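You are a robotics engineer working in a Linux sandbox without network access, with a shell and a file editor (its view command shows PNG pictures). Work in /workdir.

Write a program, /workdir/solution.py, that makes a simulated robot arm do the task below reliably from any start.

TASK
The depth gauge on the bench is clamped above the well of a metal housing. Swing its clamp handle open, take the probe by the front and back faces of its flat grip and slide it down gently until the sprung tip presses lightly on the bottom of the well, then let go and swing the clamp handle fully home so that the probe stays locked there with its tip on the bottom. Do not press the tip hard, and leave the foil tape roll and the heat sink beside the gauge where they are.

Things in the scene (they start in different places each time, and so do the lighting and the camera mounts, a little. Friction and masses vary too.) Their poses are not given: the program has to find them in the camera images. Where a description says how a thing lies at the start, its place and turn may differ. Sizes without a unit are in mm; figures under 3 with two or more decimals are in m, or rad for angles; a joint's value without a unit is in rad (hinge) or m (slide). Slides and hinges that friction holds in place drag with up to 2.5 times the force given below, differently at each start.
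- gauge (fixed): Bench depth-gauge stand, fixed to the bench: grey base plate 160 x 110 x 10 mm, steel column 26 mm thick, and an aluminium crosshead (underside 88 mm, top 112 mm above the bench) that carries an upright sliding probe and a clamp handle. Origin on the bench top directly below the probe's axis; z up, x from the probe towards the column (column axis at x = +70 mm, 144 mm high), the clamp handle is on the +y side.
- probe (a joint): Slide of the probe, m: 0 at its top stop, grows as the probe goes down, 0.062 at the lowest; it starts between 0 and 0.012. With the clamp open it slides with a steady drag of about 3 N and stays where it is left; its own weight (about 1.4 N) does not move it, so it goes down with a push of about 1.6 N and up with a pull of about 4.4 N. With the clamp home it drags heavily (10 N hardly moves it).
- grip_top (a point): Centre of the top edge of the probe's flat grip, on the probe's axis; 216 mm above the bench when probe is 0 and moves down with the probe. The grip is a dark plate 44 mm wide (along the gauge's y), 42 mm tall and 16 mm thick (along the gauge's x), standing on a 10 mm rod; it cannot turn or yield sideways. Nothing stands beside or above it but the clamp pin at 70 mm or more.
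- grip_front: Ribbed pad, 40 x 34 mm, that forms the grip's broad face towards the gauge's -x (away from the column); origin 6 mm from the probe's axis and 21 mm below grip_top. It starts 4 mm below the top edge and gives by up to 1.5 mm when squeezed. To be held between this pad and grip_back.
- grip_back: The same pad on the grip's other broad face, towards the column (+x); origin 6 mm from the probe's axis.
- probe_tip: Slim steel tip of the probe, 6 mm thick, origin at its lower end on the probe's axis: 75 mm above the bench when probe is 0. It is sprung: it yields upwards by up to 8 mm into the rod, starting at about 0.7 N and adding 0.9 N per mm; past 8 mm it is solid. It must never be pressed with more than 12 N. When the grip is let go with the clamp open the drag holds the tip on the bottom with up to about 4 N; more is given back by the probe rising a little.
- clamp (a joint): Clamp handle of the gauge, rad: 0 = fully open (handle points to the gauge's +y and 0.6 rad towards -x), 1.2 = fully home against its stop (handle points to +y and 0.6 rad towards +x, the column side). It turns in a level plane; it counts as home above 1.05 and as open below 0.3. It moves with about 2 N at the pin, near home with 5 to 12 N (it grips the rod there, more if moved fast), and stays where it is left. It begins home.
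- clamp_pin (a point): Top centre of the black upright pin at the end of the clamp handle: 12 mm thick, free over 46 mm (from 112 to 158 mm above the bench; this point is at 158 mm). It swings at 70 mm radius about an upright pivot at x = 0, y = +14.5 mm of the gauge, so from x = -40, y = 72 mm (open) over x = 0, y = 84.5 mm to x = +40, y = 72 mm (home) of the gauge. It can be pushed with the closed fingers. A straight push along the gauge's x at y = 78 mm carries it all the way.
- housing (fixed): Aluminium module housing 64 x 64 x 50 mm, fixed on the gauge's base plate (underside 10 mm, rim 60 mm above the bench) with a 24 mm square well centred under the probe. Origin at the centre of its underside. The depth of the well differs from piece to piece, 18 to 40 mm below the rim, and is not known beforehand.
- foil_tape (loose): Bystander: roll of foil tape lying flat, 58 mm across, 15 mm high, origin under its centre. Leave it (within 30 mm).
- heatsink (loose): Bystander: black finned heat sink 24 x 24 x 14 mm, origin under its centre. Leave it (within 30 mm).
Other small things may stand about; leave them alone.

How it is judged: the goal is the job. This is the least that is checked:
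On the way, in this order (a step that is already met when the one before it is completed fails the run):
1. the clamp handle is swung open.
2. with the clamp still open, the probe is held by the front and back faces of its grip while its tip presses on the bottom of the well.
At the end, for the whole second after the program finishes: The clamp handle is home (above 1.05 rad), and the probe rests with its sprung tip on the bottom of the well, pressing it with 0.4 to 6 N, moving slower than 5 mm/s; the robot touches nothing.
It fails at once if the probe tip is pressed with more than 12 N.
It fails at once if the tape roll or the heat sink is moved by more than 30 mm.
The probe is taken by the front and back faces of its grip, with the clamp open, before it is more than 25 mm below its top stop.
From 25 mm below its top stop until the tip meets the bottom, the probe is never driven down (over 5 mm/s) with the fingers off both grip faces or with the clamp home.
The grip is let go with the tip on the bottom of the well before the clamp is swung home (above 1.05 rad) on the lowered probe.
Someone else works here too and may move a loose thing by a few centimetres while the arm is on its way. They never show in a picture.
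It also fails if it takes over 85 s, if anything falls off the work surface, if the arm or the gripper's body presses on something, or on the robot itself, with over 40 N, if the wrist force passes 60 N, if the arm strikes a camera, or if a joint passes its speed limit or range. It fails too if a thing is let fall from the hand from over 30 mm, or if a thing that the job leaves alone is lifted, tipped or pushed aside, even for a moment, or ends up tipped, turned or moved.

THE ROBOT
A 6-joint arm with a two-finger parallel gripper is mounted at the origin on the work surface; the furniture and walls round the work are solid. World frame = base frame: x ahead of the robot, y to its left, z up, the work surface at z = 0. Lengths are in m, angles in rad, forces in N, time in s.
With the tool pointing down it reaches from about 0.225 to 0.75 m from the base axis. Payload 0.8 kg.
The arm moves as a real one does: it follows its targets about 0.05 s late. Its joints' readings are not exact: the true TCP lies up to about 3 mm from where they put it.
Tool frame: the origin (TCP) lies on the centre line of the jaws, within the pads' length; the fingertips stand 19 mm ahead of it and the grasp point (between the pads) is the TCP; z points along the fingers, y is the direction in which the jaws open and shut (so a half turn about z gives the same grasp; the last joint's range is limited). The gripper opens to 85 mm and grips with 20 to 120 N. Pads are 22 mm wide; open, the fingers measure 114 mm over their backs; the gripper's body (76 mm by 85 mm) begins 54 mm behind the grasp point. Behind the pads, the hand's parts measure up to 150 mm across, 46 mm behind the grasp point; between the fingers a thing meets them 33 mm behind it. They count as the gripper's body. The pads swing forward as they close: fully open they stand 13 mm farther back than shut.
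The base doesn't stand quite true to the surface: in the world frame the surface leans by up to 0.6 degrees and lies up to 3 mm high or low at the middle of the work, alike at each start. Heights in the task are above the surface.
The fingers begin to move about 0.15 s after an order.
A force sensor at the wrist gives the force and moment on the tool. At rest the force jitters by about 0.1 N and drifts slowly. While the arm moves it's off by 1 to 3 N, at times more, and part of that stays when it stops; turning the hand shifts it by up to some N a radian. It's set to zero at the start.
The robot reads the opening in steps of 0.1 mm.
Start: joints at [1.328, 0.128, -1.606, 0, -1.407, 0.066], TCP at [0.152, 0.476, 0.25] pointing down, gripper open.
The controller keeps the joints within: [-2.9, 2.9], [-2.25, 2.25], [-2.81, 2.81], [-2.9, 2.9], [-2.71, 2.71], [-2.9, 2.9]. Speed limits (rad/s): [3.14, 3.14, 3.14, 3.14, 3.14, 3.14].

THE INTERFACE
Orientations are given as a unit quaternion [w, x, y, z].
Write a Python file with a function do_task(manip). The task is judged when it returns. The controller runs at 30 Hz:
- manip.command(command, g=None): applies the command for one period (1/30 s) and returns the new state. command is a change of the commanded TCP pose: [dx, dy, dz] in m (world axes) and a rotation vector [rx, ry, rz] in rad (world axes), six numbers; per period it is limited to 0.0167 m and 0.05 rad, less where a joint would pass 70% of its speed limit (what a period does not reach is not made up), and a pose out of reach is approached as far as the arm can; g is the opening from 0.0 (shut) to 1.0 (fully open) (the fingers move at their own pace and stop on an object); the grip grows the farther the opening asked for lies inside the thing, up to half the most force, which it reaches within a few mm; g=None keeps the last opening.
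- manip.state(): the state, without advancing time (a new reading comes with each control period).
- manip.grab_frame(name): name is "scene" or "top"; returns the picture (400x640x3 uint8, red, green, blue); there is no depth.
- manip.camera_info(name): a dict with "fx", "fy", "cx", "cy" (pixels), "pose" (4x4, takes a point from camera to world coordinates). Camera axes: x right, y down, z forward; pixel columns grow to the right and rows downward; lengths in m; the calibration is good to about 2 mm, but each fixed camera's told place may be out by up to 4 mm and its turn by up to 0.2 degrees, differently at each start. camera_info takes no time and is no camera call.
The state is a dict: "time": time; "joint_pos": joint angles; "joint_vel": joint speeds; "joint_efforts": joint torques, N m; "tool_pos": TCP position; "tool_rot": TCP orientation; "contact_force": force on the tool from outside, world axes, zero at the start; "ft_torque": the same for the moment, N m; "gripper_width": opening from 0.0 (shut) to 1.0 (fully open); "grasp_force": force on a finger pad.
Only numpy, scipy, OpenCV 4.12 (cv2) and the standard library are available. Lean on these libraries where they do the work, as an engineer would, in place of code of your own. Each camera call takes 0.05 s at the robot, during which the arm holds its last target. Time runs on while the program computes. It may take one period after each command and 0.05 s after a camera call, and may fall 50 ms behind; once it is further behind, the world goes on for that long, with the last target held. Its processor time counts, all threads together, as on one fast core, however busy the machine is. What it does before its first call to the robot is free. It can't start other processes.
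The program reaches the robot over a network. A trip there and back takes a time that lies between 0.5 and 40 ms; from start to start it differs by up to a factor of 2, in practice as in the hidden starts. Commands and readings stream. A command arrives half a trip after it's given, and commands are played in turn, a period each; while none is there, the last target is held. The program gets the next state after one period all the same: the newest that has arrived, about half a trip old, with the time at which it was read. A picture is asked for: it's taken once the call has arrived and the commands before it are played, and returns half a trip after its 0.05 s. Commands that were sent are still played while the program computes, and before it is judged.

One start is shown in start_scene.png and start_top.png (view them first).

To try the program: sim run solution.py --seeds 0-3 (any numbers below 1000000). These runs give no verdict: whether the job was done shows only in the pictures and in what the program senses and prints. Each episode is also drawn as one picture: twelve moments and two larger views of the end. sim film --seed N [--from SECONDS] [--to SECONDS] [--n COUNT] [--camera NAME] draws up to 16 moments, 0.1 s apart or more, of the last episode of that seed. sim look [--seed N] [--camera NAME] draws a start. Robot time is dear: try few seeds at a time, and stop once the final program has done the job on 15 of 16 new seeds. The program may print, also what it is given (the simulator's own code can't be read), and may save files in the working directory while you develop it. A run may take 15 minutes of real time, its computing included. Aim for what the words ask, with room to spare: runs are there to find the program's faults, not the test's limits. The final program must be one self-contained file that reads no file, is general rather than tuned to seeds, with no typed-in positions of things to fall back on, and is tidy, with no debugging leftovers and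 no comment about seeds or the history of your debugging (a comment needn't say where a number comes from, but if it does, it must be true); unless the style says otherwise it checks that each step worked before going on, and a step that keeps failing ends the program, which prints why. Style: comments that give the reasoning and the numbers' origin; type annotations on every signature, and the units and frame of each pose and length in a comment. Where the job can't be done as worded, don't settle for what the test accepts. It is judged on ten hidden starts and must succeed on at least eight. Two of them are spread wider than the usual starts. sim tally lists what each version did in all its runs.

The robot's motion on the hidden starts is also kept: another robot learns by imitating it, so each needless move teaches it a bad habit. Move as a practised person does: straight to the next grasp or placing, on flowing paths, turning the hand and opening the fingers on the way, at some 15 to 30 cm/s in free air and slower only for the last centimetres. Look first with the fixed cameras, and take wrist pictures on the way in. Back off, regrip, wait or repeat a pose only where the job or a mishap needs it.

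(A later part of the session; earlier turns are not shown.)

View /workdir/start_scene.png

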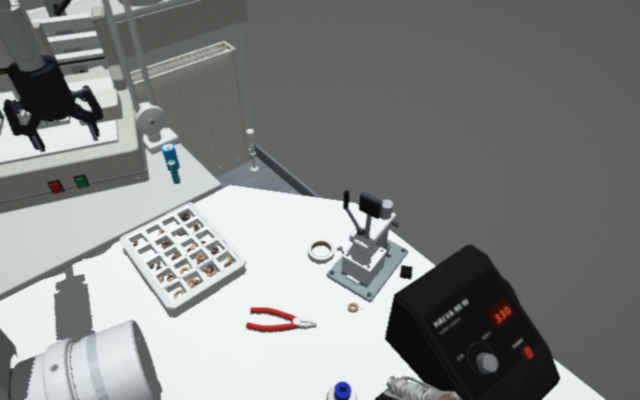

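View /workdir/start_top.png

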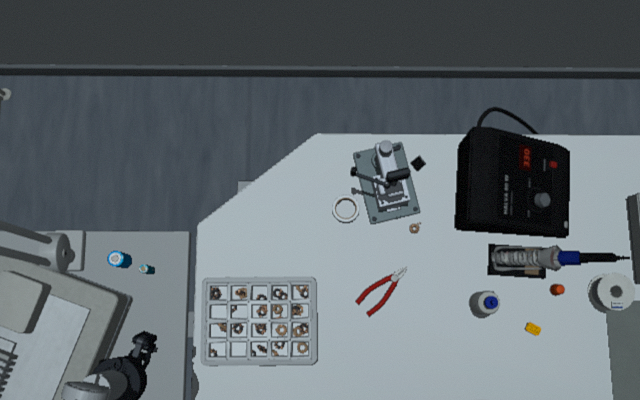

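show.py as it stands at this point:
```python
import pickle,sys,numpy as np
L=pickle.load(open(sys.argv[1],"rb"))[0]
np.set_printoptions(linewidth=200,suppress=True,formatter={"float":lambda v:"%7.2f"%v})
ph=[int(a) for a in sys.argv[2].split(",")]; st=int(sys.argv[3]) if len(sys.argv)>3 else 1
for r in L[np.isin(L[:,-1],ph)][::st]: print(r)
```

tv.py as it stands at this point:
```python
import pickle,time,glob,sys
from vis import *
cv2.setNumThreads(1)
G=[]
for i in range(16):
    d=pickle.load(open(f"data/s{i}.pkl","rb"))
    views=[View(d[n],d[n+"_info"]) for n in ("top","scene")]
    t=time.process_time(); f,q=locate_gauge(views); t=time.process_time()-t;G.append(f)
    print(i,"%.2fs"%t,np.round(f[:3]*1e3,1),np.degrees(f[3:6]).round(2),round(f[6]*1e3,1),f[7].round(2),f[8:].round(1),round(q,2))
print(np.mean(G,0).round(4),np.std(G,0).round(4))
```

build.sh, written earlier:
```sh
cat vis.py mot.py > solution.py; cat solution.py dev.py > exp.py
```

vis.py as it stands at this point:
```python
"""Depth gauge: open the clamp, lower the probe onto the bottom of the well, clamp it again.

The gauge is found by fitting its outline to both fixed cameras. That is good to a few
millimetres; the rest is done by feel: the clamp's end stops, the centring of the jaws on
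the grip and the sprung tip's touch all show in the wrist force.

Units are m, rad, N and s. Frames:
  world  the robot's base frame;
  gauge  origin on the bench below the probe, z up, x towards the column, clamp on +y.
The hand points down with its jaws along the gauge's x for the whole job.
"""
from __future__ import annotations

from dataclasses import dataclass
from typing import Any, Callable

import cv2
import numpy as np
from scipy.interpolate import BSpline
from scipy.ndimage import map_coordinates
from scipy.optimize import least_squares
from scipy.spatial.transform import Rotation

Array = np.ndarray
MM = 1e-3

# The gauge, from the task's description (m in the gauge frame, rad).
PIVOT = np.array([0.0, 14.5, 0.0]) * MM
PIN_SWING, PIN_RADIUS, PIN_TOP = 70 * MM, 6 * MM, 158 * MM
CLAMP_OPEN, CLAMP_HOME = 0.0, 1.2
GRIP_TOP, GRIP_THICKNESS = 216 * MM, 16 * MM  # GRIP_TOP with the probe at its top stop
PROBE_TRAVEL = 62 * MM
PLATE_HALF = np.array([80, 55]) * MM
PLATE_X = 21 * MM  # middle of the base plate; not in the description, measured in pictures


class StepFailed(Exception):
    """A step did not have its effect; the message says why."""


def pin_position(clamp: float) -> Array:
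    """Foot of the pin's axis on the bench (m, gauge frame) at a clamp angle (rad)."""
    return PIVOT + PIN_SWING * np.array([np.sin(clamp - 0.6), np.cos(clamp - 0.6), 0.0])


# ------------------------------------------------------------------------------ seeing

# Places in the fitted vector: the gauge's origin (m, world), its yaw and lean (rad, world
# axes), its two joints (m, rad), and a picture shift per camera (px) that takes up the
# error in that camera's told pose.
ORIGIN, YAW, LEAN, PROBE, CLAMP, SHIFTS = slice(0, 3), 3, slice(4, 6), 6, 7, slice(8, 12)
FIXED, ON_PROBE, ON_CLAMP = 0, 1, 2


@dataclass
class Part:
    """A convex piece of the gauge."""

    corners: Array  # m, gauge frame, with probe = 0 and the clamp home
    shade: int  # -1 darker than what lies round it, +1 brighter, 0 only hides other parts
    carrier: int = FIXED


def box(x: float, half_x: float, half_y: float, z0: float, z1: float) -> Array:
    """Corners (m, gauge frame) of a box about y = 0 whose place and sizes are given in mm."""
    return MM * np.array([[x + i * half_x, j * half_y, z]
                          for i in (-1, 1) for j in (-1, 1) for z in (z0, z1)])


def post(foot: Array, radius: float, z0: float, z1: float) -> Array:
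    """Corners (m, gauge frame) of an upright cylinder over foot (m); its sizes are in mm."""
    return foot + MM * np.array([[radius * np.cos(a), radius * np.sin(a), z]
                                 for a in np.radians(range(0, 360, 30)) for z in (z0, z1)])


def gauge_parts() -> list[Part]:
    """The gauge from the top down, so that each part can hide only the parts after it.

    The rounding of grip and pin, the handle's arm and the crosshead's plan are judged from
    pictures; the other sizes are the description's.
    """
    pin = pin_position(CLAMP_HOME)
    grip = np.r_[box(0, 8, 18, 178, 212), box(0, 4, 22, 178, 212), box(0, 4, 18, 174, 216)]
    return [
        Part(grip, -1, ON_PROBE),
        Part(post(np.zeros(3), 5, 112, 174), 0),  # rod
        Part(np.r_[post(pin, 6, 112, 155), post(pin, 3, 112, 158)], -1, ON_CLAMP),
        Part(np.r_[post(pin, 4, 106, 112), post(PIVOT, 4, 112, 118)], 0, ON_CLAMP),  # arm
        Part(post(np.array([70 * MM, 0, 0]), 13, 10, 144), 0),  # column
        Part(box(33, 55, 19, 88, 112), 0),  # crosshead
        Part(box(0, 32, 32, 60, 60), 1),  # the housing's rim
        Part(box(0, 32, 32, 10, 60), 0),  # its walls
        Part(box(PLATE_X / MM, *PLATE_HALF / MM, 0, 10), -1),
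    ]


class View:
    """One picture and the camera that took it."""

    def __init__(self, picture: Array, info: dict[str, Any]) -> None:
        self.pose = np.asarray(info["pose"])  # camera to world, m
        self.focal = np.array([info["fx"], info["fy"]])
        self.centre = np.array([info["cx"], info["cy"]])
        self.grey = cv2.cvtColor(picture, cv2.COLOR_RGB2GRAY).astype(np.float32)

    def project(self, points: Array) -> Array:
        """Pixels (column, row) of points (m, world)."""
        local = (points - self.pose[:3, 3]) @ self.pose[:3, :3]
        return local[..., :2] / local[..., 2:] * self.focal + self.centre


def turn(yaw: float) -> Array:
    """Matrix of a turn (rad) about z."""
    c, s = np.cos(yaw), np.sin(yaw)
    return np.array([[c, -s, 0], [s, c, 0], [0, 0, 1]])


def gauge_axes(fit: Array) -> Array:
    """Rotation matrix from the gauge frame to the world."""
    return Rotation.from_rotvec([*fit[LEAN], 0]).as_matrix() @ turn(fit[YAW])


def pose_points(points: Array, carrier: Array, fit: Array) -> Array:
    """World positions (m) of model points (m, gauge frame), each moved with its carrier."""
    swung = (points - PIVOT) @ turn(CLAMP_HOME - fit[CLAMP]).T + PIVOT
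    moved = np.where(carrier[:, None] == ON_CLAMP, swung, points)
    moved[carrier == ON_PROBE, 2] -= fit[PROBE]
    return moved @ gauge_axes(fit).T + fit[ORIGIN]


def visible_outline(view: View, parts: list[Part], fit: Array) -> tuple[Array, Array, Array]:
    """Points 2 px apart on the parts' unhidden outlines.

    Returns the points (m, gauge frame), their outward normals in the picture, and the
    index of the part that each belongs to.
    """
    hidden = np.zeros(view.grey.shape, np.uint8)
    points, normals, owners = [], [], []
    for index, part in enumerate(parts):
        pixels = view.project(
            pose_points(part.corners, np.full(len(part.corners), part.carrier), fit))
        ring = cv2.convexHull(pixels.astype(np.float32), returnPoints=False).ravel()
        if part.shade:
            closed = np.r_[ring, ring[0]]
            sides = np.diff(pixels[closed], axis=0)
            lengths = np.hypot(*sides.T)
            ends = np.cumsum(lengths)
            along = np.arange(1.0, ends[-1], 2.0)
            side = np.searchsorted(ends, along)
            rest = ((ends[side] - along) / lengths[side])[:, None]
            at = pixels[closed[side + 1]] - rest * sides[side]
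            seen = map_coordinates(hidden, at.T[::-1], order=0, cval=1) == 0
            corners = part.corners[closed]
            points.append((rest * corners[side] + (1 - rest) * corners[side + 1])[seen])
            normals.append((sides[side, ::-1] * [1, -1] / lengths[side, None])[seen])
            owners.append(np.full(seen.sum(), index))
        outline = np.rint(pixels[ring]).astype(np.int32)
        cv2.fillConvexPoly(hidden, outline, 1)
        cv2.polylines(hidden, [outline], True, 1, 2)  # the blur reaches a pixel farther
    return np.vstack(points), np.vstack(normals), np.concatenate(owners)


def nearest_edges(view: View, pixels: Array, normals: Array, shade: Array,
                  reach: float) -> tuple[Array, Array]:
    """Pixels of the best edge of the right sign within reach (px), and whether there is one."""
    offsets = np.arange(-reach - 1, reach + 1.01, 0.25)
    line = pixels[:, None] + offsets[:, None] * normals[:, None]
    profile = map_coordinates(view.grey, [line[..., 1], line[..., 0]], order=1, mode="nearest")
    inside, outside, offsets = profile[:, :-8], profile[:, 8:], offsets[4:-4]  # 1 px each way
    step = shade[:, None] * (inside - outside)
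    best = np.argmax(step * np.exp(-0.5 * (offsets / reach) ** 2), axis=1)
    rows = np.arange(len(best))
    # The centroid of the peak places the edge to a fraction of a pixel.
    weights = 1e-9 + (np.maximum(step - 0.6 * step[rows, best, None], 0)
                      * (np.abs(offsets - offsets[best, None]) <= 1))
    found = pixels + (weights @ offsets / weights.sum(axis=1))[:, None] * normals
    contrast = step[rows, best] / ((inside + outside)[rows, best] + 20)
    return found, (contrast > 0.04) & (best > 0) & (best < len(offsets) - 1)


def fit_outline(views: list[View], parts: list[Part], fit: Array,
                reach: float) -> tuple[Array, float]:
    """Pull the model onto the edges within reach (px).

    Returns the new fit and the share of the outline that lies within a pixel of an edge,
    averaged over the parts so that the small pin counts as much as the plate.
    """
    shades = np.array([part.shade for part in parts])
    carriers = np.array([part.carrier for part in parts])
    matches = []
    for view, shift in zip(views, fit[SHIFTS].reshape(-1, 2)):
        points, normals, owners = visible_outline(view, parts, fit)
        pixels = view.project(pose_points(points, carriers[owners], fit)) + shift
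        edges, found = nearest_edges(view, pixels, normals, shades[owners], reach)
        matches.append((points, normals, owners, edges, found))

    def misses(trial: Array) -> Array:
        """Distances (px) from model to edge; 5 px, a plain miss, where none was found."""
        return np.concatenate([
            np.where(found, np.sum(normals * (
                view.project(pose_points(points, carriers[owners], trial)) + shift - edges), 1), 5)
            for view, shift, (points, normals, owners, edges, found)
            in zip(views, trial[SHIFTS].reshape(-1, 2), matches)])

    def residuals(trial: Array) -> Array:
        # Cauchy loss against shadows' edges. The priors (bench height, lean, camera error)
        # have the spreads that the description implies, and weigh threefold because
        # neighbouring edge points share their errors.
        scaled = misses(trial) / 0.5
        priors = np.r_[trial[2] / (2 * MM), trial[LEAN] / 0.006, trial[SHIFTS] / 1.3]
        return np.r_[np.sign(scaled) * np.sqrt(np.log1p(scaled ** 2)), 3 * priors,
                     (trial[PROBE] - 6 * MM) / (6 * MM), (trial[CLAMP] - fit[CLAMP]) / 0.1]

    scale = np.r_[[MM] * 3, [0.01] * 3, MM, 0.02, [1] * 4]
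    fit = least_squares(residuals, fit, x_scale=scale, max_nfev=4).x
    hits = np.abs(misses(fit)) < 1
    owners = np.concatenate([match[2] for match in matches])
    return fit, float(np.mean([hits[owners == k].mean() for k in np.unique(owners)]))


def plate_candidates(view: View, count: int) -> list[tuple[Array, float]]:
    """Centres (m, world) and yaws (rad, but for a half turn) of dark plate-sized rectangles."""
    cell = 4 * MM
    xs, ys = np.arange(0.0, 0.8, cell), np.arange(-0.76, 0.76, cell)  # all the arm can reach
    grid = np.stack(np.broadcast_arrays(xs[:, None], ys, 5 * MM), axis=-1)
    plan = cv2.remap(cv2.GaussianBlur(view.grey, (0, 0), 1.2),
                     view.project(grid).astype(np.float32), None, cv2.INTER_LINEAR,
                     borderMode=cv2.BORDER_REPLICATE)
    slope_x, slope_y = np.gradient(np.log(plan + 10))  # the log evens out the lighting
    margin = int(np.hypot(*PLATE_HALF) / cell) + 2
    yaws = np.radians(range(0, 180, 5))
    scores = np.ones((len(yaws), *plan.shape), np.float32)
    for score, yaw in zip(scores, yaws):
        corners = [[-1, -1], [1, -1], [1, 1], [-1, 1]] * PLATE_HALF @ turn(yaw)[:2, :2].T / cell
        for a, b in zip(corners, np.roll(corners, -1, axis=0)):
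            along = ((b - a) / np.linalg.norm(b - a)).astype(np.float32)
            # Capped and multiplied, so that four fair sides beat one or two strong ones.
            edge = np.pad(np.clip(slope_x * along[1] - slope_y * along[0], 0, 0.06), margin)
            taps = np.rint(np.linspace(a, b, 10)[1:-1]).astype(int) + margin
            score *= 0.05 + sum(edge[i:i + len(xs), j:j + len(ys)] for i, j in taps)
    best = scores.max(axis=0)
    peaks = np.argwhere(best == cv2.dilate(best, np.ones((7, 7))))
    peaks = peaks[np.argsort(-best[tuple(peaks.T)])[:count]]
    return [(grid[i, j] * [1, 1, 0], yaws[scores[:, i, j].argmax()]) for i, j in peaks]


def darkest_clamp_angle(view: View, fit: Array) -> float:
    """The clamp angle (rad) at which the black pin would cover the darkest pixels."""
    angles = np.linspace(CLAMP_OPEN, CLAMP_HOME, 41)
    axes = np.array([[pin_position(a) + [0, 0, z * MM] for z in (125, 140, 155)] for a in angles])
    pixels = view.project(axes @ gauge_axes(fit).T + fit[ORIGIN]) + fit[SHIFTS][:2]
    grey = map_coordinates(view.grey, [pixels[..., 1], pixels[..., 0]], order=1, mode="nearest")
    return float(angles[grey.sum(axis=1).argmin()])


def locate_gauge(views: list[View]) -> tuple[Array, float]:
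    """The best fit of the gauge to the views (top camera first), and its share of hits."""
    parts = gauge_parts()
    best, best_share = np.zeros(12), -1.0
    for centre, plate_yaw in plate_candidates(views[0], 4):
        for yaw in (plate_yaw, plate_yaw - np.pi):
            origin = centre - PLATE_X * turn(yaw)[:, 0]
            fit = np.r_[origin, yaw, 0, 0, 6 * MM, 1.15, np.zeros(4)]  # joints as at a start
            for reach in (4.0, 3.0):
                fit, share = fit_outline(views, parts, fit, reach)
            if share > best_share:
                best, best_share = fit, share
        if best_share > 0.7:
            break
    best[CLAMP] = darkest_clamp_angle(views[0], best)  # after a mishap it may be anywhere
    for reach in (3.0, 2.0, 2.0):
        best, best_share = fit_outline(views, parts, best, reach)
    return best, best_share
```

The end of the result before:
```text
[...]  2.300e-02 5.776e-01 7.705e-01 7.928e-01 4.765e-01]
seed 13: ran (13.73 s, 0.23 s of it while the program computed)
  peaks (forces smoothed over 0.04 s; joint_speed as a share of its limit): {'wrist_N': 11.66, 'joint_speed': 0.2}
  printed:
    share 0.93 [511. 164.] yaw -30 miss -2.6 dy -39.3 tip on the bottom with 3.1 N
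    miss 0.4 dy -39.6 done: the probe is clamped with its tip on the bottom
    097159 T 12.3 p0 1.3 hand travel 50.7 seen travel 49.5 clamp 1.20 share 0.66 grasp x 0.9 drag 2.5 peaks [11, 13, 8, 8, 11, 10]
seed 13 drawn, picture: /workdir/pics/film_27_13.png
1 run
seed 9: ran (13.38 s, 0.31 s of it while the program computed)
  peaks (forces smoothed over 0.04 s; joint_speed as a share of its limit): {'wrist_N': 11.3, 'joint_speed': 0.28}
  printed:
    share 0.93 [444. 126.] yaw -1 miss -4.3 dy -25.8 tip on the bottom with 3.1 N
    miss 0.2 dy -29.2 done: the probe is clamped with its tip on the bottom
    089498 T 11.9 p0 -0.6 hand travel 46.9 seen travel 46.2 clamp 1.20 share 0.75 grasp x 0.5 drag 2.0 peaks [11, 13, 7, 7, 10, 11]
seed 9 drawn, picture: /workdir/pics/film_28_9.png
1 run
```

```bash
cd /workdir; sed -i 's/rx=20e-3/rx=-20e-3/' dev.py; python3 show.py data/log089498.pkl 1,2 2 | cut -c1-98; python3 show.py data/log089498.pkl 4,5,6 2 | cut -c1-98
```

View /workdir/pics/film_28_9.png

```text
[   0.39 -299.30  349.67  254.86 -299.80  350.10  254.85   -0.19    0.09   -0.00   85.03    0.00  
[   0.46 -296.38  347.25  254.61 -298.98  349.51  254.87   -1.15   -0.01   -0.10   85.03    0.00  
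[   0.53 -290.24  342.15  254.11 -295.24  346.52  254.62   -0.94   -0.05   -0.69   83.63    0.00  
[   0.59 -281.02  334.51  253.35 -288.14  340.60  254.05   -1.55    0.71    0.44   75.14    0.00  
[   0.66 -268.74  324.31  252.33 -277.88  332.03  253.24   -0.86    1.28    1.39   66.00    0.00  
[   0.72 -254.44  312.46  251.15 -264.67  320.98  252.13   -0.91    0.45   -0.87   56.33    0.00  
[   0.79 -240.11  300.56  249.97 -250.03  308.73  251.05   -0.30    0.59   -0.13   46.33    0.00  
[   0.86 -225.77  288.67  248.79 -235.37  296.57  249.93    0.63    1.14    0.10   40.10    0.00  
[   0.93 -211.43  276.78  247.60 -220.84  284.58  248.86    0.63    0.93   -0.95   39.99    0.00  
[   0.99 -197.09  264.88  246.42 -206.37  272.64  247.74    0.42    0.06   -0.71   39.99    0.00  
[   1.06 -182.75  252.99  245.24 -192.01  260.71  246.54   -0.79   -0.35    0.11   39.99    0.00  
[   1.12 -168.42  241.09  244.05 -177.70  248.81  245.30    0.30   -0.12   -0.36   39.99    0.00  
[   1.19 -154.08  229.20  242.87 -163.36  236.87  244.14   -0.03    0.62    0.56   39.99    0.00  
[   1.26 -139.74  217.31  241.69 -149.05  224.98  242.97   -0.79   -0.14   -0.98   39.99    0.00  
[   1.32 -125.40  205.41  240.50 -134.72  213.09  242.27    0.42    0.54   -0.52   39.99    0.00  
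[   1.39 -111.06  193.52  239.32 -120.57  200.89  240.95   -0.07    0.33   -0.38   39.99    0.00  
[   1.46  -96.73  181.62  238.14 -106.54  188.76  239.34    0.22    1.35   -0.86   39.99    0.00  
[   1.52  -82.39  169.73  236.95  -92.29  176.81  238.09    0.81   -0.17   -0.73   39.99    0.00  
[   1.59  -68.05  157.84  235.77  -77.98  164.98  236.93    0.77   -0.86   -0.26   39.99    0.00  
[   1.66  -53.71  145.94  234.59  -63.65  153.12  235.79   -1.16   -0.44    0.30   39.99    0.00  
[   1.73  -39.37  134.05  233.40  -49.34  141.22  234.60   -0.80   -0.29   -0.39   39.99    0.00  
[   1.79  -25.04  122.15  232.22  -35.04  129.36  233.42    0.31   -0.64   -0.16   39.99    0.00  
[   1.86  -10.70  110.26  231.04  -20.74  117.49  232.20    0.17   -0.47    0.10   39.99    0.00  
[   1.93    3.63   98.37  229.76   -6.42  105.62  231.05    0.83    0.24   -0.09   39.99    0.00  
[   1.99   17.00   87.28  226.44    7.89   93.86  229.48    1.35   -0.94    0.51   39.99    0.00  
[   2.06   26.82   79.14  220.67   20.73   83.59  225.73    1.06   -0.06    0.48   39.99    0.00  
[   2.12   33.30   73.76  212.93   29.84   76.08  219.23    0.79    0.69   -0.29   39.99    0.00  
[   2.19   37.06   70.64  203.11   35.71   71.65  210.88    0.73    0.50    0.44   39.99    0.00  
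[   2.26   38.19   69.69  190.49   38.84   69.69  200.53    1.08   -0.06    0.96   39.99    0.00  
[   2.33   37.18   69.69  175.68   39.25   69.44  187.08    0.68    0.71   -0.40   39.99    0.00  
[   2.39   34.24   69.69  164.68   37.26   69.22  172.42    1.61    0.66    0.28   39.99    0.00  
[   2.46   29.68   69.69  158.70   32.89   68.88  161.45    0.17    0.72   -0.47   39.99    0.00  
[   2.52   24.66   69.74  157.02   27.42   68.72  156.04    0.16    0.21   -0.98   39.99    0.00  
[   2.59   21.87   71.38  157.00   22.82   69.36  155.82   -0.55   -0.42   -0.84   39.99    0.00  
[   2.66   19.08   73.23  157.00   20.71   71.70  157.57    0.49    0.26    0.31   39.99    0.00  
[   2.73   15.68   75.27  157.00   18.93   74.15  158.55    3.75   -1.88   -1.14   39.99    1.58  
[   2.79   10.87   77.75  157.00   15.87   76.26  158.53    4.99   -0.61   -0.11   39.99    2.11  
[   2.86    4.07   80.56  157.00   10.85   79.16  158.54    5.72    1.49    0.12   39.99    2.66  
[   2.92   -3.60   82.82  157.00    3.78   82.47  158.59    6.50    3.69   -0.98   39.99    2.83  
[   2.99  -11.47   84.24  157.00   -4.35   85.23  158.65    6.09    4.75   -1.58   39.99    2.78  
[   3.06  -19.44   84.75  157.00  -12.57   86.86  158.71    4.92    4.23   -1.04   39.99    2.51  
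[   3.12  -27.43   84.35  157.00  -20.81   87.10  158.77    4.52    4.65   -0.42   39.99    2.25  
[   3.19  -34.86   83.13  157.00  -28.90   86.38  158.83    4.22    3.64   -0.43   39.99    2.06  
[   3.26  -39.58   81.90  157.00  -35.96   84.90  158.81    3.14    3.46   -0.47   39.99    1.87  
[   3.33  -42.38   80.99  157.00  -40.37   83.44  158.79    2.66    2.85    0.14   39.99    1.75  
[   3.39  -44.18   80.33  157.00  -42.70   82.33  158.62    3.51    2.49    0.83   39.99    1.71  
[   3.46  -45.72   79.72  157.00  -44.11   81.44  158.38    3.38    2.47    0.84   39.99    1.72  
[   3.52  -47.26   79.06  157.00  -45.46   80.50  158.18    3.69    2.49    1.22   39.99    1.72  
[   3.59  -48.77   78.37  157.00  -47.05   79.53  157.93    3.72    2.72    1.07   39.99    1.72  
[   3.66  -50.27   77.64  157.00  -48.73   78.61  157.75    3.55    3.16    1.34   39.99    1.71  
[   3.73  -51.75   76.86  157.00  -50.37   77.75  157.69    2.98    2.37    0.92   39.99    1.70  
[   3.79  -53.20   76.06  157.00  -51.99   76.92  157.59    3.47    2.18    0.60   39.99    1.68  
[   3.86  -54.64   75.21  157.00  -53.54   76.04  157.58    3.64    2.07    1.05   39.99    1.67  
[   3.92  -56.05   74.32  157.00  -55.07   75.14  157.51    3.27    2.70    0.83   39.99    1.66  
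[   3.99  -57.44   73.40  157.00  -56.55   74.25  157.49    3.70    3.45    0.53   39.99    1.64  
[   4.06  -58.80   72.45  157.00  -57.75   73.46  157.56    6.54    5.73   -0.17   39.99    3.48  
[   4.12  -54.53   71.95  157.23  -53.61   73.34  157.70   10.06    6.48   -5.56   39.99    5.07  
[   4.19  -51.26   71.95  159.14  -53.39   73.06  157.82    3.93    4.21   -2.69   39.99    2.00  
[   4.26  -46.68   71.95  165.60  -52.45   71.51  159.92   -0.51    0.16   -1.60   39.99    0.00  
[   4.33  -43.65   71.95  177.17  -48.42   71.16  167.26   -0.14    0.83   -1.12   39.99    0.00  
[   4.39  -41.53   71.91  188.91  -44.98   71.44  179.41   -0.12    0.35   -0.06   39.99    0.00  
[   4.46  -36.89   71.72  196.42  -41.76   71.69  191.20    0.13    1.21    0.66   39.99    0.00  
[   4.53  -29.56   71.40  200.74  -36.07   71.83  199.08   -0.87    0.40    0.77   39.99    0.00  
[   4.59  -18.73   70.84  202.00  -27.69   71.58  202.88   -0.97    0.59    0.69   39.99    0.00  
[   4.66   -9.47   68.11  202.00  -16.76   70.63  203.29    0.39    0.83   -0.13   39.99    0.00  
[   4.72   -3.59   62.53  202.00   -7.89   67.18  202.25    1.54    0.62   -0.13   39.99    0.00  
[   4.79   -0.42   53.47  202.00   -2.77   60.34  201.49    0.79    1.07    0.10   39.99    0.00  
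[   4.86    0.00   40.11  202.00   -0.27   49.98  201.53    0.38    1.06   -0.56   39.99    0.00  
[   4.92   -0.00   24.54  202.00   -0.29   35.41  201.68   -0.45    0.83   -0.07   39.99    0.00  
[   4.99   -0.00   12.53  202.00   -0.89   20.14  201.87   -0.10   -1.31   -0.25   39.99    0.00  
[   5.06    0.00    4.53  202.00   -1.02    8.60  202.19   -0.02   -0.52   -0.52   39.99    0.00  
[   5.12    0.00    0.71  202.00   -0.67    1.79  202.36   -0.09   -0.97   -0.45   39.99    0.00  
[   5.19    0.00    0.00  202.00   -0.25   -0.70  202.48   -0.41   -0.39   -0.32   38.59    0.00  
[   5.26    0.00    0.00  202.00   -0.10   -0.68  202.51   -0.31    0.15   -0.35   29.24    0.00  
[   5.33    0.00    0.00  202.00   -0.13   -0.43  202.48   -0.12    0.09   -0.29   19.35    0.00  
[   5.39    0.00    0.00  202.00    0.53   -0.30  202.66    2.78   -1.30    0.54   12.58   22.12  
[   8.89   -0.00   -0.00  154.97    0.00   -0.21  155.72   -2.51   -4.62    5.07   12.58   25.43  
[   8.96   -0.00   -0.00  154.97    0.01   -0.19  155.74   -2.53   -4.56    5.06   12.58   25.43  
[   9.03   -0.00   -0.00  154.97    0.01   -0.18  155.67   -1.83   -4.38    2.43   13.97   11.76  
[   9.09   -0.00   -0.00  154.97    0.47    1.02  155.43   -0.80    0.37   -0.47   23.33    0.00  
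[   9.16   -0.01    0.01  156.97    0.38    1.50  155.37    0.29    0.60    0.05   33.22    0.00  
[   9.22   -0.09    0.20  162.97   -0.68    1.20  157.04    0.15    0.10   -1.07   39.77    0.00  
[   9.29   -0.52    1.10  172.91   -1.46    1.15  163.92   -0.00   -0.04   -1.81   39.99    0.00  
[   9.36   -1.93    4.08  186.36   -1.78    2.41  175.59    0.52    0.01   -1.87   39.99    0.00  
[   9.43   -4.52    9.55  197.69   -2.97    6.16  189.78   -0.62   -1.21    0.05   39.99    0.00  
[   9.49   -8.01   16.91  205.08   -5.06   12.51  201.40   -0.11   -0.56    0.25   39.99    0.00  
[   9.56  -12.51   26.42  209.14   -8.57   20.72  208.23    0.27   -0.98    0.08   39.99    0.00  
[   9.62  -18.37   38.79  209.85  -13.60   31.05  211.01   -0.91   -0.37   -0.21   39.99    0.00  
[   9.69  -24.60   51.94  207.56  -19.63   44.27  211.17    0.12   -0.31   -0.23   39.99    0.00  
[   9.76  -28.84   60.89  202.69  -25.64   56.69  208.33   -0.84    0.91    0.95   39.99    0.00  
[   9.82  -31.37   66.23  195.73  -29.54   65.10  203.00   -0.39    0.87    0.83   39.99    0.00  
[   9.89  -32.48   68.58  186.17  -31.69   69.46  194.89   -0.10    0.67    0.92   39.99    0.00  
[   9.96  -32.22   68.67  173.55  -32.34   70.64  183.94    0.28    0.37    0.17   39.99    0.00  
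[  10.03  -30.72   68.67  163.43  -32.02   70.49  171.15   -0.45    0.55   -2.13   39.99    0.00  
[  10.09  -27.91   68.67  157.94  -30.89   69.91  161.03   -1.60   -0.02   -1.56   39.99    0.00  
[  10.16  -24.79   69.24  157.00  -28.40   69.31  156.22   -0.63   -0.12   -0.84   39.99    0.00  
[  10.22  -22.12   71.21  157.00  -25.12   70.05  155.96   -4.73   -0.82   -1.51   39.99    2.18  
[  10.29  -19.24   73.13  157.00  -22.80   71.62  156.17   -5.23    0.61   -5.21   39.99    2.62  
[  10.36  -15.44   75.40  157.00  -19.66   73.71  156.18   -5.43    1.44   -6.15   39.99    2.78  
[  10.43  -10.02   78.15  157.00  -15.49   76.28  156.25   -5.77    1.31   -5.56   39.99    2.73  
[  10.49   -2.75   81.02  157.00   -9.55   79.36  156.44   -5.58   -0.04   -4.64   39.99    2.18  
[  10.56    4.96   83.13  157.00   -1.90   82.36  156.63   -4.89    0.65   -4.50   39.99    2.16  
[  10.62   12.86   84.39  157.00    6.17   84.50  156.59   -4.41    0.11   -5.22   39.99    2.18  
[  10.69   20.85   84.75  157.00   14.21   85.69  156.59   -5.03    0.51   -4.80   39.99    2.18  
[  10.76   28.82   84.19  157.00   22.26   85.86  156.53   -4.70    1.22   -3.77   39.99    2.16  
[  10.82   36.10   82.84  157.00   30.21   85.14  156.49   -3.87    2.13   -4.44   39.99    2.10  
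[  10.89   41.18   81.40  157.00   37.21   83.75  156.56   -3.06    1.41   -4.10   39.99    2.02  
[  10.96   44.67   80.14  157.00   42.17   82.10  156.78   -3.36    2.13   -3.00   39.99    1.96  
[  11.03   47.10   79.14  157.00   45.49   80.62  157.23   -3.85    2.06   -3.78   39.99    1.92  
[  11.09   48.83   78.34  157.00   47.62   79.51  157.43   -4.21    2.23   -2.82   39.99    1.90  
[  11.16   50.33   77.61  157.00   49.23   78.66  157.64   -4.62    1.96   -3.10   39.99    1.90  
[  11.22   51.81   76.83  157.00   50.72   77.90  157.73   -3.77    1.95   -3.53   39.99    1.90  
[  11.29   53.26   76.02  157.00   52.21   77.07  157.73   -4.07    1.99   -2.89   39.99    1.90  
[  11.36   54.70   75.17  157.00   53.65   76.29  157.71   -6.97    3.82   -2.70   39.99    3.54  
[  11.43   54.71   74.74  157.05   53.77   76.26  157.55   -9.12    5.61   -0.54   39.99    4.75  
[  11.49   51.25   74.74  158.45   53.50   75.98  157.74   -3.07    2.41   -2.02   39.99    1.39  
[  11.56   46.95   74.74  164.57   52.23   74.33  160.58    0.72   -0.58   -1.81   39.99    0.00  
[  11.62   43.85   74.74  175.67   47.84   73.48  168.14   -1.35   -1.11   -2.62   39.99    0.00  
[  11.69   42.12   74.74  189.96   43.76   73.02  180.48   -1.81   -0.24   -1.58   39.99    0.00  
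[  11.76   41.55   74.74  201.23   42.67   73.21  195.29   -0.07    0.59   -0.30   39.99    0.00  
[  11.82   41.42   74.74  208.49   43.15   73.65  206.97   -0.62    0.08    0.80   39.99    0.00  
[  11.89   41.41   74.74  211.55   43.42   73.95  213.23    0.05   -0.28    1.35   39.99    0.00
```

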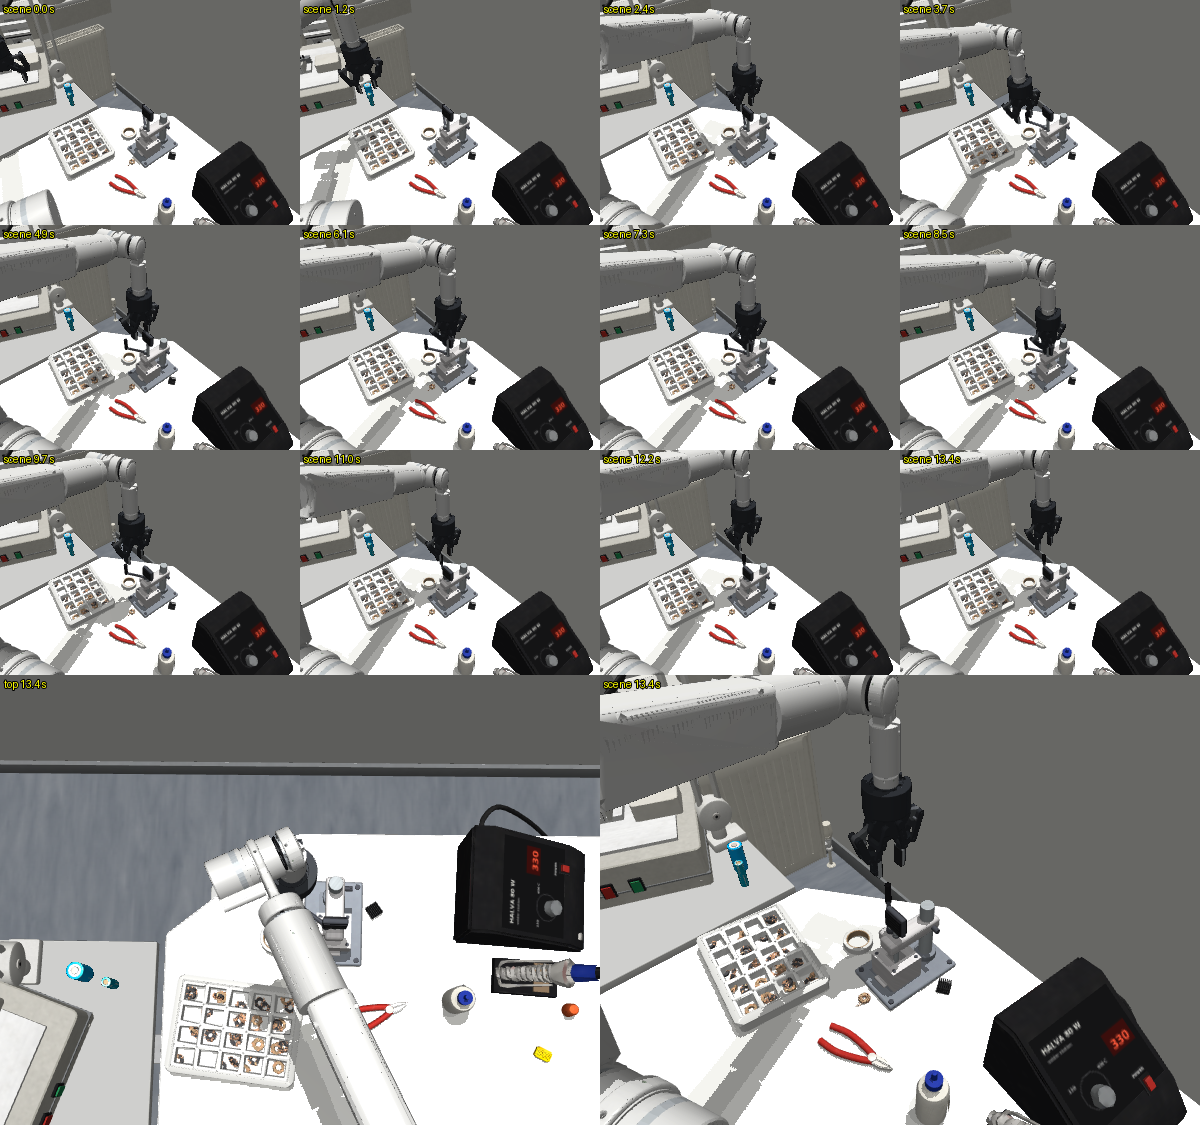

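```bash
cd /workdir; python3 - <<'E'
s=open("vis.py").read()
def rep(a,b):
    global s
    assert s.count(a)==1,a
    s=s.replace(a,b)
i=s.index("def locate_gauge(")
s=s[:i]+'''def locate_gauge(views: list[View]) -> tuple[Array, float]:
    """The best fit of the gauge to the views (top camera first), and its share of hits."""
    parts = gauge_parts()

    def best_of(guesses: list[Array], reaches: tuple[float, ...]) -> tuple[Array, float]:
        results = []
        for fit in guesses:
            for reach in reaches:
                fit, share = fit_outline(views, parts, fit, reach)
            results.append((fit, share))
        return max(results, key=lambda result: result[1])

    best, best_share = np.zeros(12), -1.0
    for centre, plate_yaw in plate_candidates(views[0], 4):
        # Either end of the plate may be the column's. The joints are guessed as at a start.
        fit, share = best_of([np.r_[centre - PLATE_X * turn(yaw)[:, 0], yaw, 0, 0, 6 * MM, 1.15,
                                    np.zeros(4)] for yaw in (plate_yaw, plate_yaw - np.pi)], (4, 3))
        if share > best_share:
            best, best_share = fit, share
        if best_share > 0.7:
            break
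    swung = best.copy()
    swung[CLAMP] = darkest_clamp_angle(views[0], best)  # after a mishap it may be anywhere
    return best_of([best, swung] if abs(swung[CLAMP] - best[CLAMP]) > 0.05 else [best], (3, 2, 2))
'''
open("vis.py","w").write(s)
E
sh build.sh; OPENBLAS_NUM_THREADS=1 python3 tv.py | cut -c1-100 | head -16
cat > fault.py <<'E'
N={"g":0,"l":0,"c":0}
_tg=take_grip
def take_grip(h,p):
    N["g"]+=1
    if N["g"]==1: h.origin=h.origin+h.axes[:,2]*0.045
    _tg(h,p)
_lp=lower_probe
def lower_probe(h,l):
    global TOUCH_FORCE
    N["l"]+=1; TOUCH_FORCE=4.8 if N["l"]==1 else 2.5
    _lp(h,l)
_cc=close_clamp
def close_clamp(h,g):
    N["c"]+=1; o=h.origin
    if N["c"]==1: h.origin=o+h.axes[:,1]*0.035
    try: _cc(h,g)
    finally: h.origin=o
E
cat exp.py fault.py > e1.py; sim run e1.py --seeds 11
```

```text
0 0.45s [500.6 147.8  -0.8] [10.57  0.1   0.1 ] 9.6 1.1 [ 0.1 -0.4 -0.6  0.7] 0.94
1 0.41s [507.9  81.4  -1.8] [30.04  0.25  0.14] 4.7 1.17 [-1.   1.6  1.5  0.5] 0.94
2 0.40s [486.4  87.7  -1. ] [2.9  0.12 0.07] 6.2 1.17 [ 0.8 -1.  -1.4  0.6] 0.86
3 0.41s [442.1  20.   -0.9] [9.65 0.01 0.08] 5.8 1.15 [ 1.1  0.2 -0.5 -0. ] 0.91
4 0.32s [502.6 138.9  -0.6] [-13.63   0.06   0.07] 4.0 1.16 [ 0.   0.7  0.4 -0. ] 0.93
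5 0.32s [481.2  73.7  -0.9] [-23.91   0.07   0.03] 4.7 1.17 [ 0.4  1.   0.4 -0.2] 0.93
6 0.46s [485.6  81.   -0. ] [18.03  0.07  0.03] 0.2 1.18 [ 0.8  0.4 -0.2 -0.4] 0.95
7 0.42s [471.8 156.4  -1. ] [-27.2   -0.04   0.03] 3.5 1.14 [ 0.1 -0.6 -0.4  1. ] 0.92
8 0.47s [ 4.299e+02  7.530e+01 -4.000e-01] [-4.    0.09  0.05] 2.5 1.13 [ 0.4  1.   0.4 -0.4] 0.87
9 0.33s [443.8 125.8  -0.9] [-1.22  0.03  0.11] -0.6 1.18 [ 0.9 -1.3 -1.7  1. ] 0.93
10 0.44s [451.7  25.9  -1. ] [-9.5   0.24 -0.06] 6.8 1.17 [ 0.4  0.6  0.  -0.2] 0.93
11 0.41s [506.7  21.6  -0.7] [-9.48  0.18  0.37] 7.7 1.13 [ 0.2  0.5 -0.2  0.1] 0.82
12 0.31s [508.2  74.   -1.2] [-15.26   0.05   0.02] 1.4 1.12 [-0.7  0.4  0.6  0.9] 0.94
13 0.30s [510.5 163.8  -0.8] [-29.55  -0.04   0.06] 1.3 1.13 [ 0.5 -0.4 -0.7  0.6] 0.92
14 0.40s [485.3 147.4  -1.2] [25.8   0.08  0.15] 8.7 1.15 [-0.   0.9  0.4  0.2] 0.93
15 0.30s [427.4 113.4  -0.9] [-34.95  -0.     0.18] 7.7 1.18 [-0.7  0.7  0.9  0.8] 0.91
seed 11: ran (27.81 s, 0.62 s of it while the program computed)
  peaks (forces smoothed over 0.04 s; joint_speed as a share of its limit): {'wrist_N': 23.48, 'joint_speed': 0.3}
  printed:
    share 0.83 [507.  21.] yaw -10 miss 2.3 dy 0.8 opening the clamp and taking the grip, try 1: the grip is not in the jaws (opening 12.0 mm, 0 N)
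    share 0.83 [506.  20.] yaw -10 miss 2.8 dy -0.0 lowering the probe, try 1: the tip presses with 5.6 N
    tip on the bottom with 2.9 N
    closing the clamp, try 1: the clamp's stop was not felt where it should be
    miss 0.1 dy -0.6 done: the probe is clamped with its tip on the bottom
    079518 T 26.4 p0 5.1 hand travel 41.7 seen travel 40.7 clamp 1.17 share 0.53 grasp x 1.1 drag 6.2 peaks [23, 27, 13, 10, 10, 11]
seed 11 drawn, picture: /workdir/pics/film_29_11.png
1 run
```

```bash
cd /workdir; python3 show.py data/log079518.pkl 1,2 | awk 'NR>66 && NR<140' | cut -c1-98;  python3 show.py data/log079518.pkl 5,6 | tail -32| cut -c1-98
```

View /workdir/pics/film_29_11.png

```text
[   2.57   32.31   73.84  208.43   29.40   75.10  215.04    0.63   -0.82    1.01   39.99    0.00  
[   2.60   34.00   72.67  203.34   32.01   73.41  210.62    0.18   -0.49    0.81   39.99    0.00  
[   2.63   35.01   71.97  197.54   34.10   72.34  205.98    0.33   -0.46    1.06   39.99    0.00  
[   2.67   35.29   71.78  190.92   35.50   71.74  200.70    0.63   -0.82    1.46   39.99    0.00  
[   2.70   35.05   71.78  183.37   36.18   71.57  194.61    1.10   -0.41    1.47   39.99    0.00  
[   2.73   34.34   71.78  176.12   36.15   71.61  187.63    0.88   -0.09    0.04   39.99    0.00  
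[   2.77   33.15   71.78  169.96   35.55   71.52  180.14    1.16   -0.12    0.78   39.99    0.00  
[   2.80   31.46   71.78  164.97   34.22   71.34  172.96    2.98   -1.50    0.02   39.99    0.00  
[   2.83   29.35   71.78  161.25   32.23   71.21  166.70    0.95   -0.69   -0.31   39.99    0.00  
[   2.87   26.94   71.78  158.82   29.87   71.00  161.71    0.95   -0.38   -1.01   39.99    0.00  
[   2.90   24.29   71.78  157.46   27.20   70.91  158.05    0.48   -0.01   -0.35   39.99    0.00  
[   2.93   22.07   71.78  157.04   24.41   70.84  155.91    0.23   -0.74   -0.16   39.99    0.00  
[   2.97   20.58   72.26  157.00   22.67   71.25  155.57    6.39    1.56    2.39   39.99    3.26  
[   3.00   19.18   73.17  157.00   21.60   71.88  156.14    5.44   -0.05   -4.37   39.99    2.40  
[   3.03   17.76   74.05  157.00   20.21   72.60  156.78    5.52    0.41   -4.54   39.99    2.54  
[   3.07   16.32   74.90  157.00   18.90   73.44  157.23    4.46   -0.91   -3.57   39.99    2.10  
[   3.10   14.74   75.79  157.00   17.61   74.30  157.63    4.56   -1.68   -3.21   39.99    2.01  
[   3.13   12.87   76.77  157.00   16.03   75.17  157.77    4.30   -1.47   -3.35   39.99    2.01  
[   3.17   10.64   77.86  157.00   14.15   76.06  157.75    4.40   -1.40   -3.57   39.99    2.10  
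[   3.20    7.98   79.04  157.00   11.96   77.09  157.76    4.35   -1.80   -3.02   39.99    2.01  
[   3.23    4.78   80.30  157.00    9.38   78.28  157.71    4.72   -2.97   -2.90   39.99    1.87  
[   3.27    1.06   81.56  157.00    6.34   79.37  157.65    4.80   -2.79   -2.65   39.99    1.82  
[   3.30   -2.80   82.63  157.00    2.79   80.58  157.66    4.04   -3.48   -2.67   39.99    1.79  
[   3.33   -6.70   83.49  157.00   -1.16   81.66  157.63    4.88   -3.07   -2.26   39.99    1.86  
[   3.37  -10.65   84.13  157.00   -5.19   82.63  157.69    3.73   -2.49   -1.66   39.99    1.92  
[   3.40  -14.63   84.55  157.00   -9.25   83.40  157.83    4.28   -3.09   -2.06   39.99    2.00  
[   3.43  -18.62   84.74  157.00  -13.27   83.99  157.91    5.53   -3.40   -1.26   39.99    2.09  
[   3.47  -22.62   84.71  157.00  -17.22   84.20  157.97    5.27   -3.87   -0.56   39.99    2.20  
[   3.50  -26.61   84.44  157.00  -21.21   84.23  158.01    4.78   -4.26   -1.38   39.99    2.33  
[   3.53  -30.58   83.94  157.00  -25.14   83.96  158.02    5.63   -5.55   -0.83   39.99    2.49  
[   3.57  -34.23   83.27  157.00  -29.02   83.47  158.07    5.59   -5.21   -1.81   39.99    2.67  
[   3.60  -37.04   82.61  157.00  -32.73   82.73  158.09    5.50   -5.63   -2.26   39.99    2.85  
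[   3.63  -39.21   82.01  157.00  -35.97   81.92  158.11    5.63   -4.33   -2.81   39.99    2.99  
[   3.67  -40.87   81.50  157.00  -38.53   81.17  158.15    4.94   -4.86   -2.58   39.99    3.09  
[   3.70  -42.16   81.07  157.00  -40.38   80.51  158.19    5.41   -4.63   -3.30   39.99    3.16  
[   3.73  -43.18   80.71  157.00  -41.75   80.02  158.20    6.16   -4.71   -3.67   39.99    3.22  
[   3.77  -44.01   80.40  157.00  -42.74   79.64  158.19    6.73   -4.81   -3.69   39.99    3.24  
[   3.80  -44.80   80.09  157.00  -43.47   79.33  158.13    6.96   -4.84   -3.92   39.99    3.25  
[   3.83  -45.57   79.78  157.00  -44.12   79.05  158.16    7.32   -4.73   -3.60   39.99    3.28  
[   3.87  -46.34   79.46  157.00  -44.75   78.78  158.16    6.94   -4.68   -3.52   39.99    3.33  
[   3.90  -47.10   79.13  157.00  -45.39   78.48  158.15    7.05   -4.67   -3.69   39.99    3.38  
[   3.93  -47.86   78.79  157.00  -46.06   78.15  158.17    7.12   -4.76   -3.27   39.99    3.45  
[   3.97  -48.62   78.44  157.00  -46.77   77.79  158.15    7.37   -4.42   -2.89   39.99    3.48  
[   4.00  -49.37   78.08  157.00  -47.49   77.46  158.14    7.77   -4.67   -3.04   39.99    3.55  
[   4.03  -50.12   77.71  157.00  -48.20   77.10  158.14    7.60   -4.90   -3.13   39.99    3.62  
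[   4.07  -50.86   77.33  157.00  -48.91   76.70  158.14    7.55   -5.50   -3.51   39.99    3.71  
[   4.10  -51.60   76.94  157.00  -49.65   76.34  158.14    7.89   -5.63   -3.65   39.99    3.81  
[   4.13  -52.33   76.55  157.00  -50.33   75.93  158.15    7.78   -5.76   -4.16   39.99    3.92  
[   4.17  -53.06   76.14  157.00  -51.03   75.56  158.17    8.19   -5.87   -3.94   39.99    4.32  
[   4.20  -53.78   75.72  157.00  -51.22   75.38  158.22   12.84   -3.57   -7.03   39.99    6.41  
[   4.23  -54.50   75.30  157.00  -51.27   75.35  158.28   14.41   -3.09   -8.53   39.99    6.96  
[   4.27  -56.10   75.30  112.26  -53.66   75.28  113.31   16.58   -2.55   -9.97   39.99    8.29  
[   4.30  -54.96   75.30  112.88  -53.62   75.26  113.32   15.10   -2.62  -11.29   39.99    7.47  
[   4.33  -53.14   75.30  114.60  -53.46   75.21  113.48   11.96   -1.96  -12.20   39.99    5.85  
[   4.37  -51.25   75.30  117.52  -53.24   75.26  114.22    8.15   -0.62   -7.70   39.99    3.59  
[   4.40  -49.53   75.30  121.67  -52.98   75.39  116.15    2.03    0.17   -2.63   39.99    0.82  
[   4.43  -48.04   75.30  126.96  -52.52   75.60  119.57    0.22    0.80   -1.45   39.99    0.00  
[   4.47  -46.80   75.30  133.34  -51.35   75.79  124.39   -0.03    0.74   -0.36   39.99    0.00  
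[   4.50  -45.82   75.30  140.78  -49.78   76.06  130.29    0.17   -0.72   -0.62   39.99    0.00  
[   4.53  -45.08   75.30  149.24  -48.44   76.27  137.22    0.21    0.25   -0.46   39.99    0.00  
[   4.57  -44.51   75.29  158.47  -47.45   76.41  145.32   -0.17   -0.06   -1.05   39.99    0.00  
[   4.60  -43.52   75.22  167.00  -46.83   76.45  154.26   -1.10    0.59    0.09   39.99    0.00  
[   4.63  -41.94   75.07  174.43  -45.97   76.51  163.58   -1.44    0.36    1.12   39.99    0.00  
[   4.67  -39.81   74.85  180.66  -44.52   76.56  172.36   -1.00    0.35    0.88   39.99    0.00  
[   4.70  -37.20   74.55  185.59  -42.40   76.67  179.96   -0.51    0.04    0.71   39.99    0.00  
[   4.73  -34.22   74.21  189.25  -39.74   76.60  186.23   -1.21    0.10    1.15   39.99    0.00  
[   4.77  -30.89   73.81  191.86  -36.67   76.42  191.06   -1.22    0.64    1.22   39.99    0.00  
[   4.80  -27.15   73.36  193.54  -33.33   76.15  194.39   -0.35    0.40    1.49   39.99    0.00  
[   4.83  -22.89   72.83  194.31  -29.71   75.74  196.38   -0.60    0.32    0.86   39.99    0.00  
[   4.87  -17.86   72.04  194.37  -25.71   75.24  197.34    0.12   -0.17    1.15   39.99    0.00  
[   4.90  -12.81   70.44  194.37  -21.15   74.49  197.44   -1.02    0.72    0.28   39.99    0.00  
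[   4.93   -8.75   68.16  194.37  -16.23   73.33  197.05    0.89    0.16    0.10   39.99    0.00  
[   4.97   -5.52   65.24  194.37  -11.63   71.41  196.44    1.24   -0.61    0.44   39.99    0.00  
[  25.37   41.92   81.15  157.00   38.07   83.67  156.42   -4.56    0.93   -3.80   39.99    2.08  
[  25.40   43.70   80.51  157.00   40.57   82.94  156.46   -4.05    0.70   -3.55   39.99    2.00  
[  25.43   45.19   79.94  157.00   42.63   82.18  156.58   -3.66    1.59   -3.57   39.99    1.97  
[  25.47   46.41   79.43  157.00   44.24   81.49  156.71   -4.07    1.79   -3.18   39.99    1.96  
[  25.50   47.44   78.98  157.00   45.56   80.85  156.88   -4.24    1.10   -3.00   39.99    1.95  
[  25.53   48.32   78.58  157.00   46.70   80.30  157.12   -4.32    0.69   -2.51   39.99    1.93  
[  25.57   49.11   78.21  157.00   47.59   79.78  157.25   -4.09    1.74   -2.82   39.99    1.93  
[  25.60   49.86   77.84  157.00   48.46   79.29  157.42   -3.94    1.86   -2.66   39.99    1.93  
[  25.63   50.60   77.47  157.00   49.28   78.81  157.57   -3.65    1.77   -2.62   39.99    1.93  
[  25.67   51.34   77.08  157.00   50.04   78.40  157.66   -3.95    2.16   -2.69   39.99    1.93  
[  25.70   52.08   76.69  157.00   50.78   78.00  157.71   -4.11    2.45   -2.63   39.99    1.92  
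[  25.73   52.81   76.28  157.00   51.59   77.55  157.76   -4.04    2.20   -2.35   39.99    1.92  
[  25.77   53.53   75.87  157.00   52.34   77.12  157.74   -3.77    2.38   -2.72   39.99    1.91  
[  25.80   54.25   75.45  157.00   53.14   76.66  157.76   -3.35    2.06   -2.56   39.99    1.90  
[  25.83   54.96   75.01  157.00   53.60   76.40  157.70   -8.56    5.52   -1.90   39.99    4.39  
[  25.87   55.67   74.57  157.00   53.58   76.43  157.60   -8.33    5.35   -0.29   39.99    4.26  
[  25.90   54.97   74.57  157.05   53.71   76.40  157.56   -9.89    5.79    0.11   39.99    5.19  
[  25.93   53.69   74.57  157.30   53.64   76.43  157.61   -7.83    5.77    0.10   39.99    4.33  
[  25.97   51.51   74.57  158.45   53.41   76.27  157.81   -3.56    3.78   -2.05   39.99    1.90  
[  26.00   49.26   74.57  160.83   53.13   75.38  158.63    0.29   -0.60   -0.57   39.99    0.00  
[  26.03   47.21   74.57  164.57   52.19   74.26  160.52    0.46   -0.83   -1.82   39.99    0.00  
[  26.07   45.49   74.57  169.55   50.35   73.60  163.66    0.39    0.01   -1.53   39.99    0.00  
[  26.10   44.11   74.57  175.67   47.97   73.19  168.15   -0.53    0.52   -1.19   39.99    0.00  
[  26.13   43.05   74.57  182.85   45.73   72.90  173.93   -0.78   -0.08   -0.72   39.99    0.00  
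[  26.17   42.38   74.57  189.96   43.97   72.72  180.69    0.02    0.11    0.42   39.99    0.00  
[  26.20   42.01   74.57  196.09   43.01   72.74  188.14    0.65   -0.51    0.19   39.99    0.00  
[  26.23   41.82   74.57  201.23   42.80   72.82  195.53    0.18   -1.50    1.20   39.99    0.00  
[  26.27   41.72   74.57  205.36   43.00   73.03  202.04    0.14   -1.39    0.69   39.99    0.00  
[  26.30   41.68   74.57  208.49   43.30   73.21  207.25   -0.05   -0.80    1.70   39.99    0.00  
[  26.33   41.67   74.57  210.61   43.53   73.38  211.09    0.57   -0.55    1.57   39.99    0.00  
[  26.37   41.67   74.57  211.55   43.54   73.53  213.47   -0.06   -0.49    1.26   39.99    0.00  
[  26.40   41.67   74.57  212.00   43.40   73.65  214.47    0.13   -0.55    1.10   39.99    0.00
```

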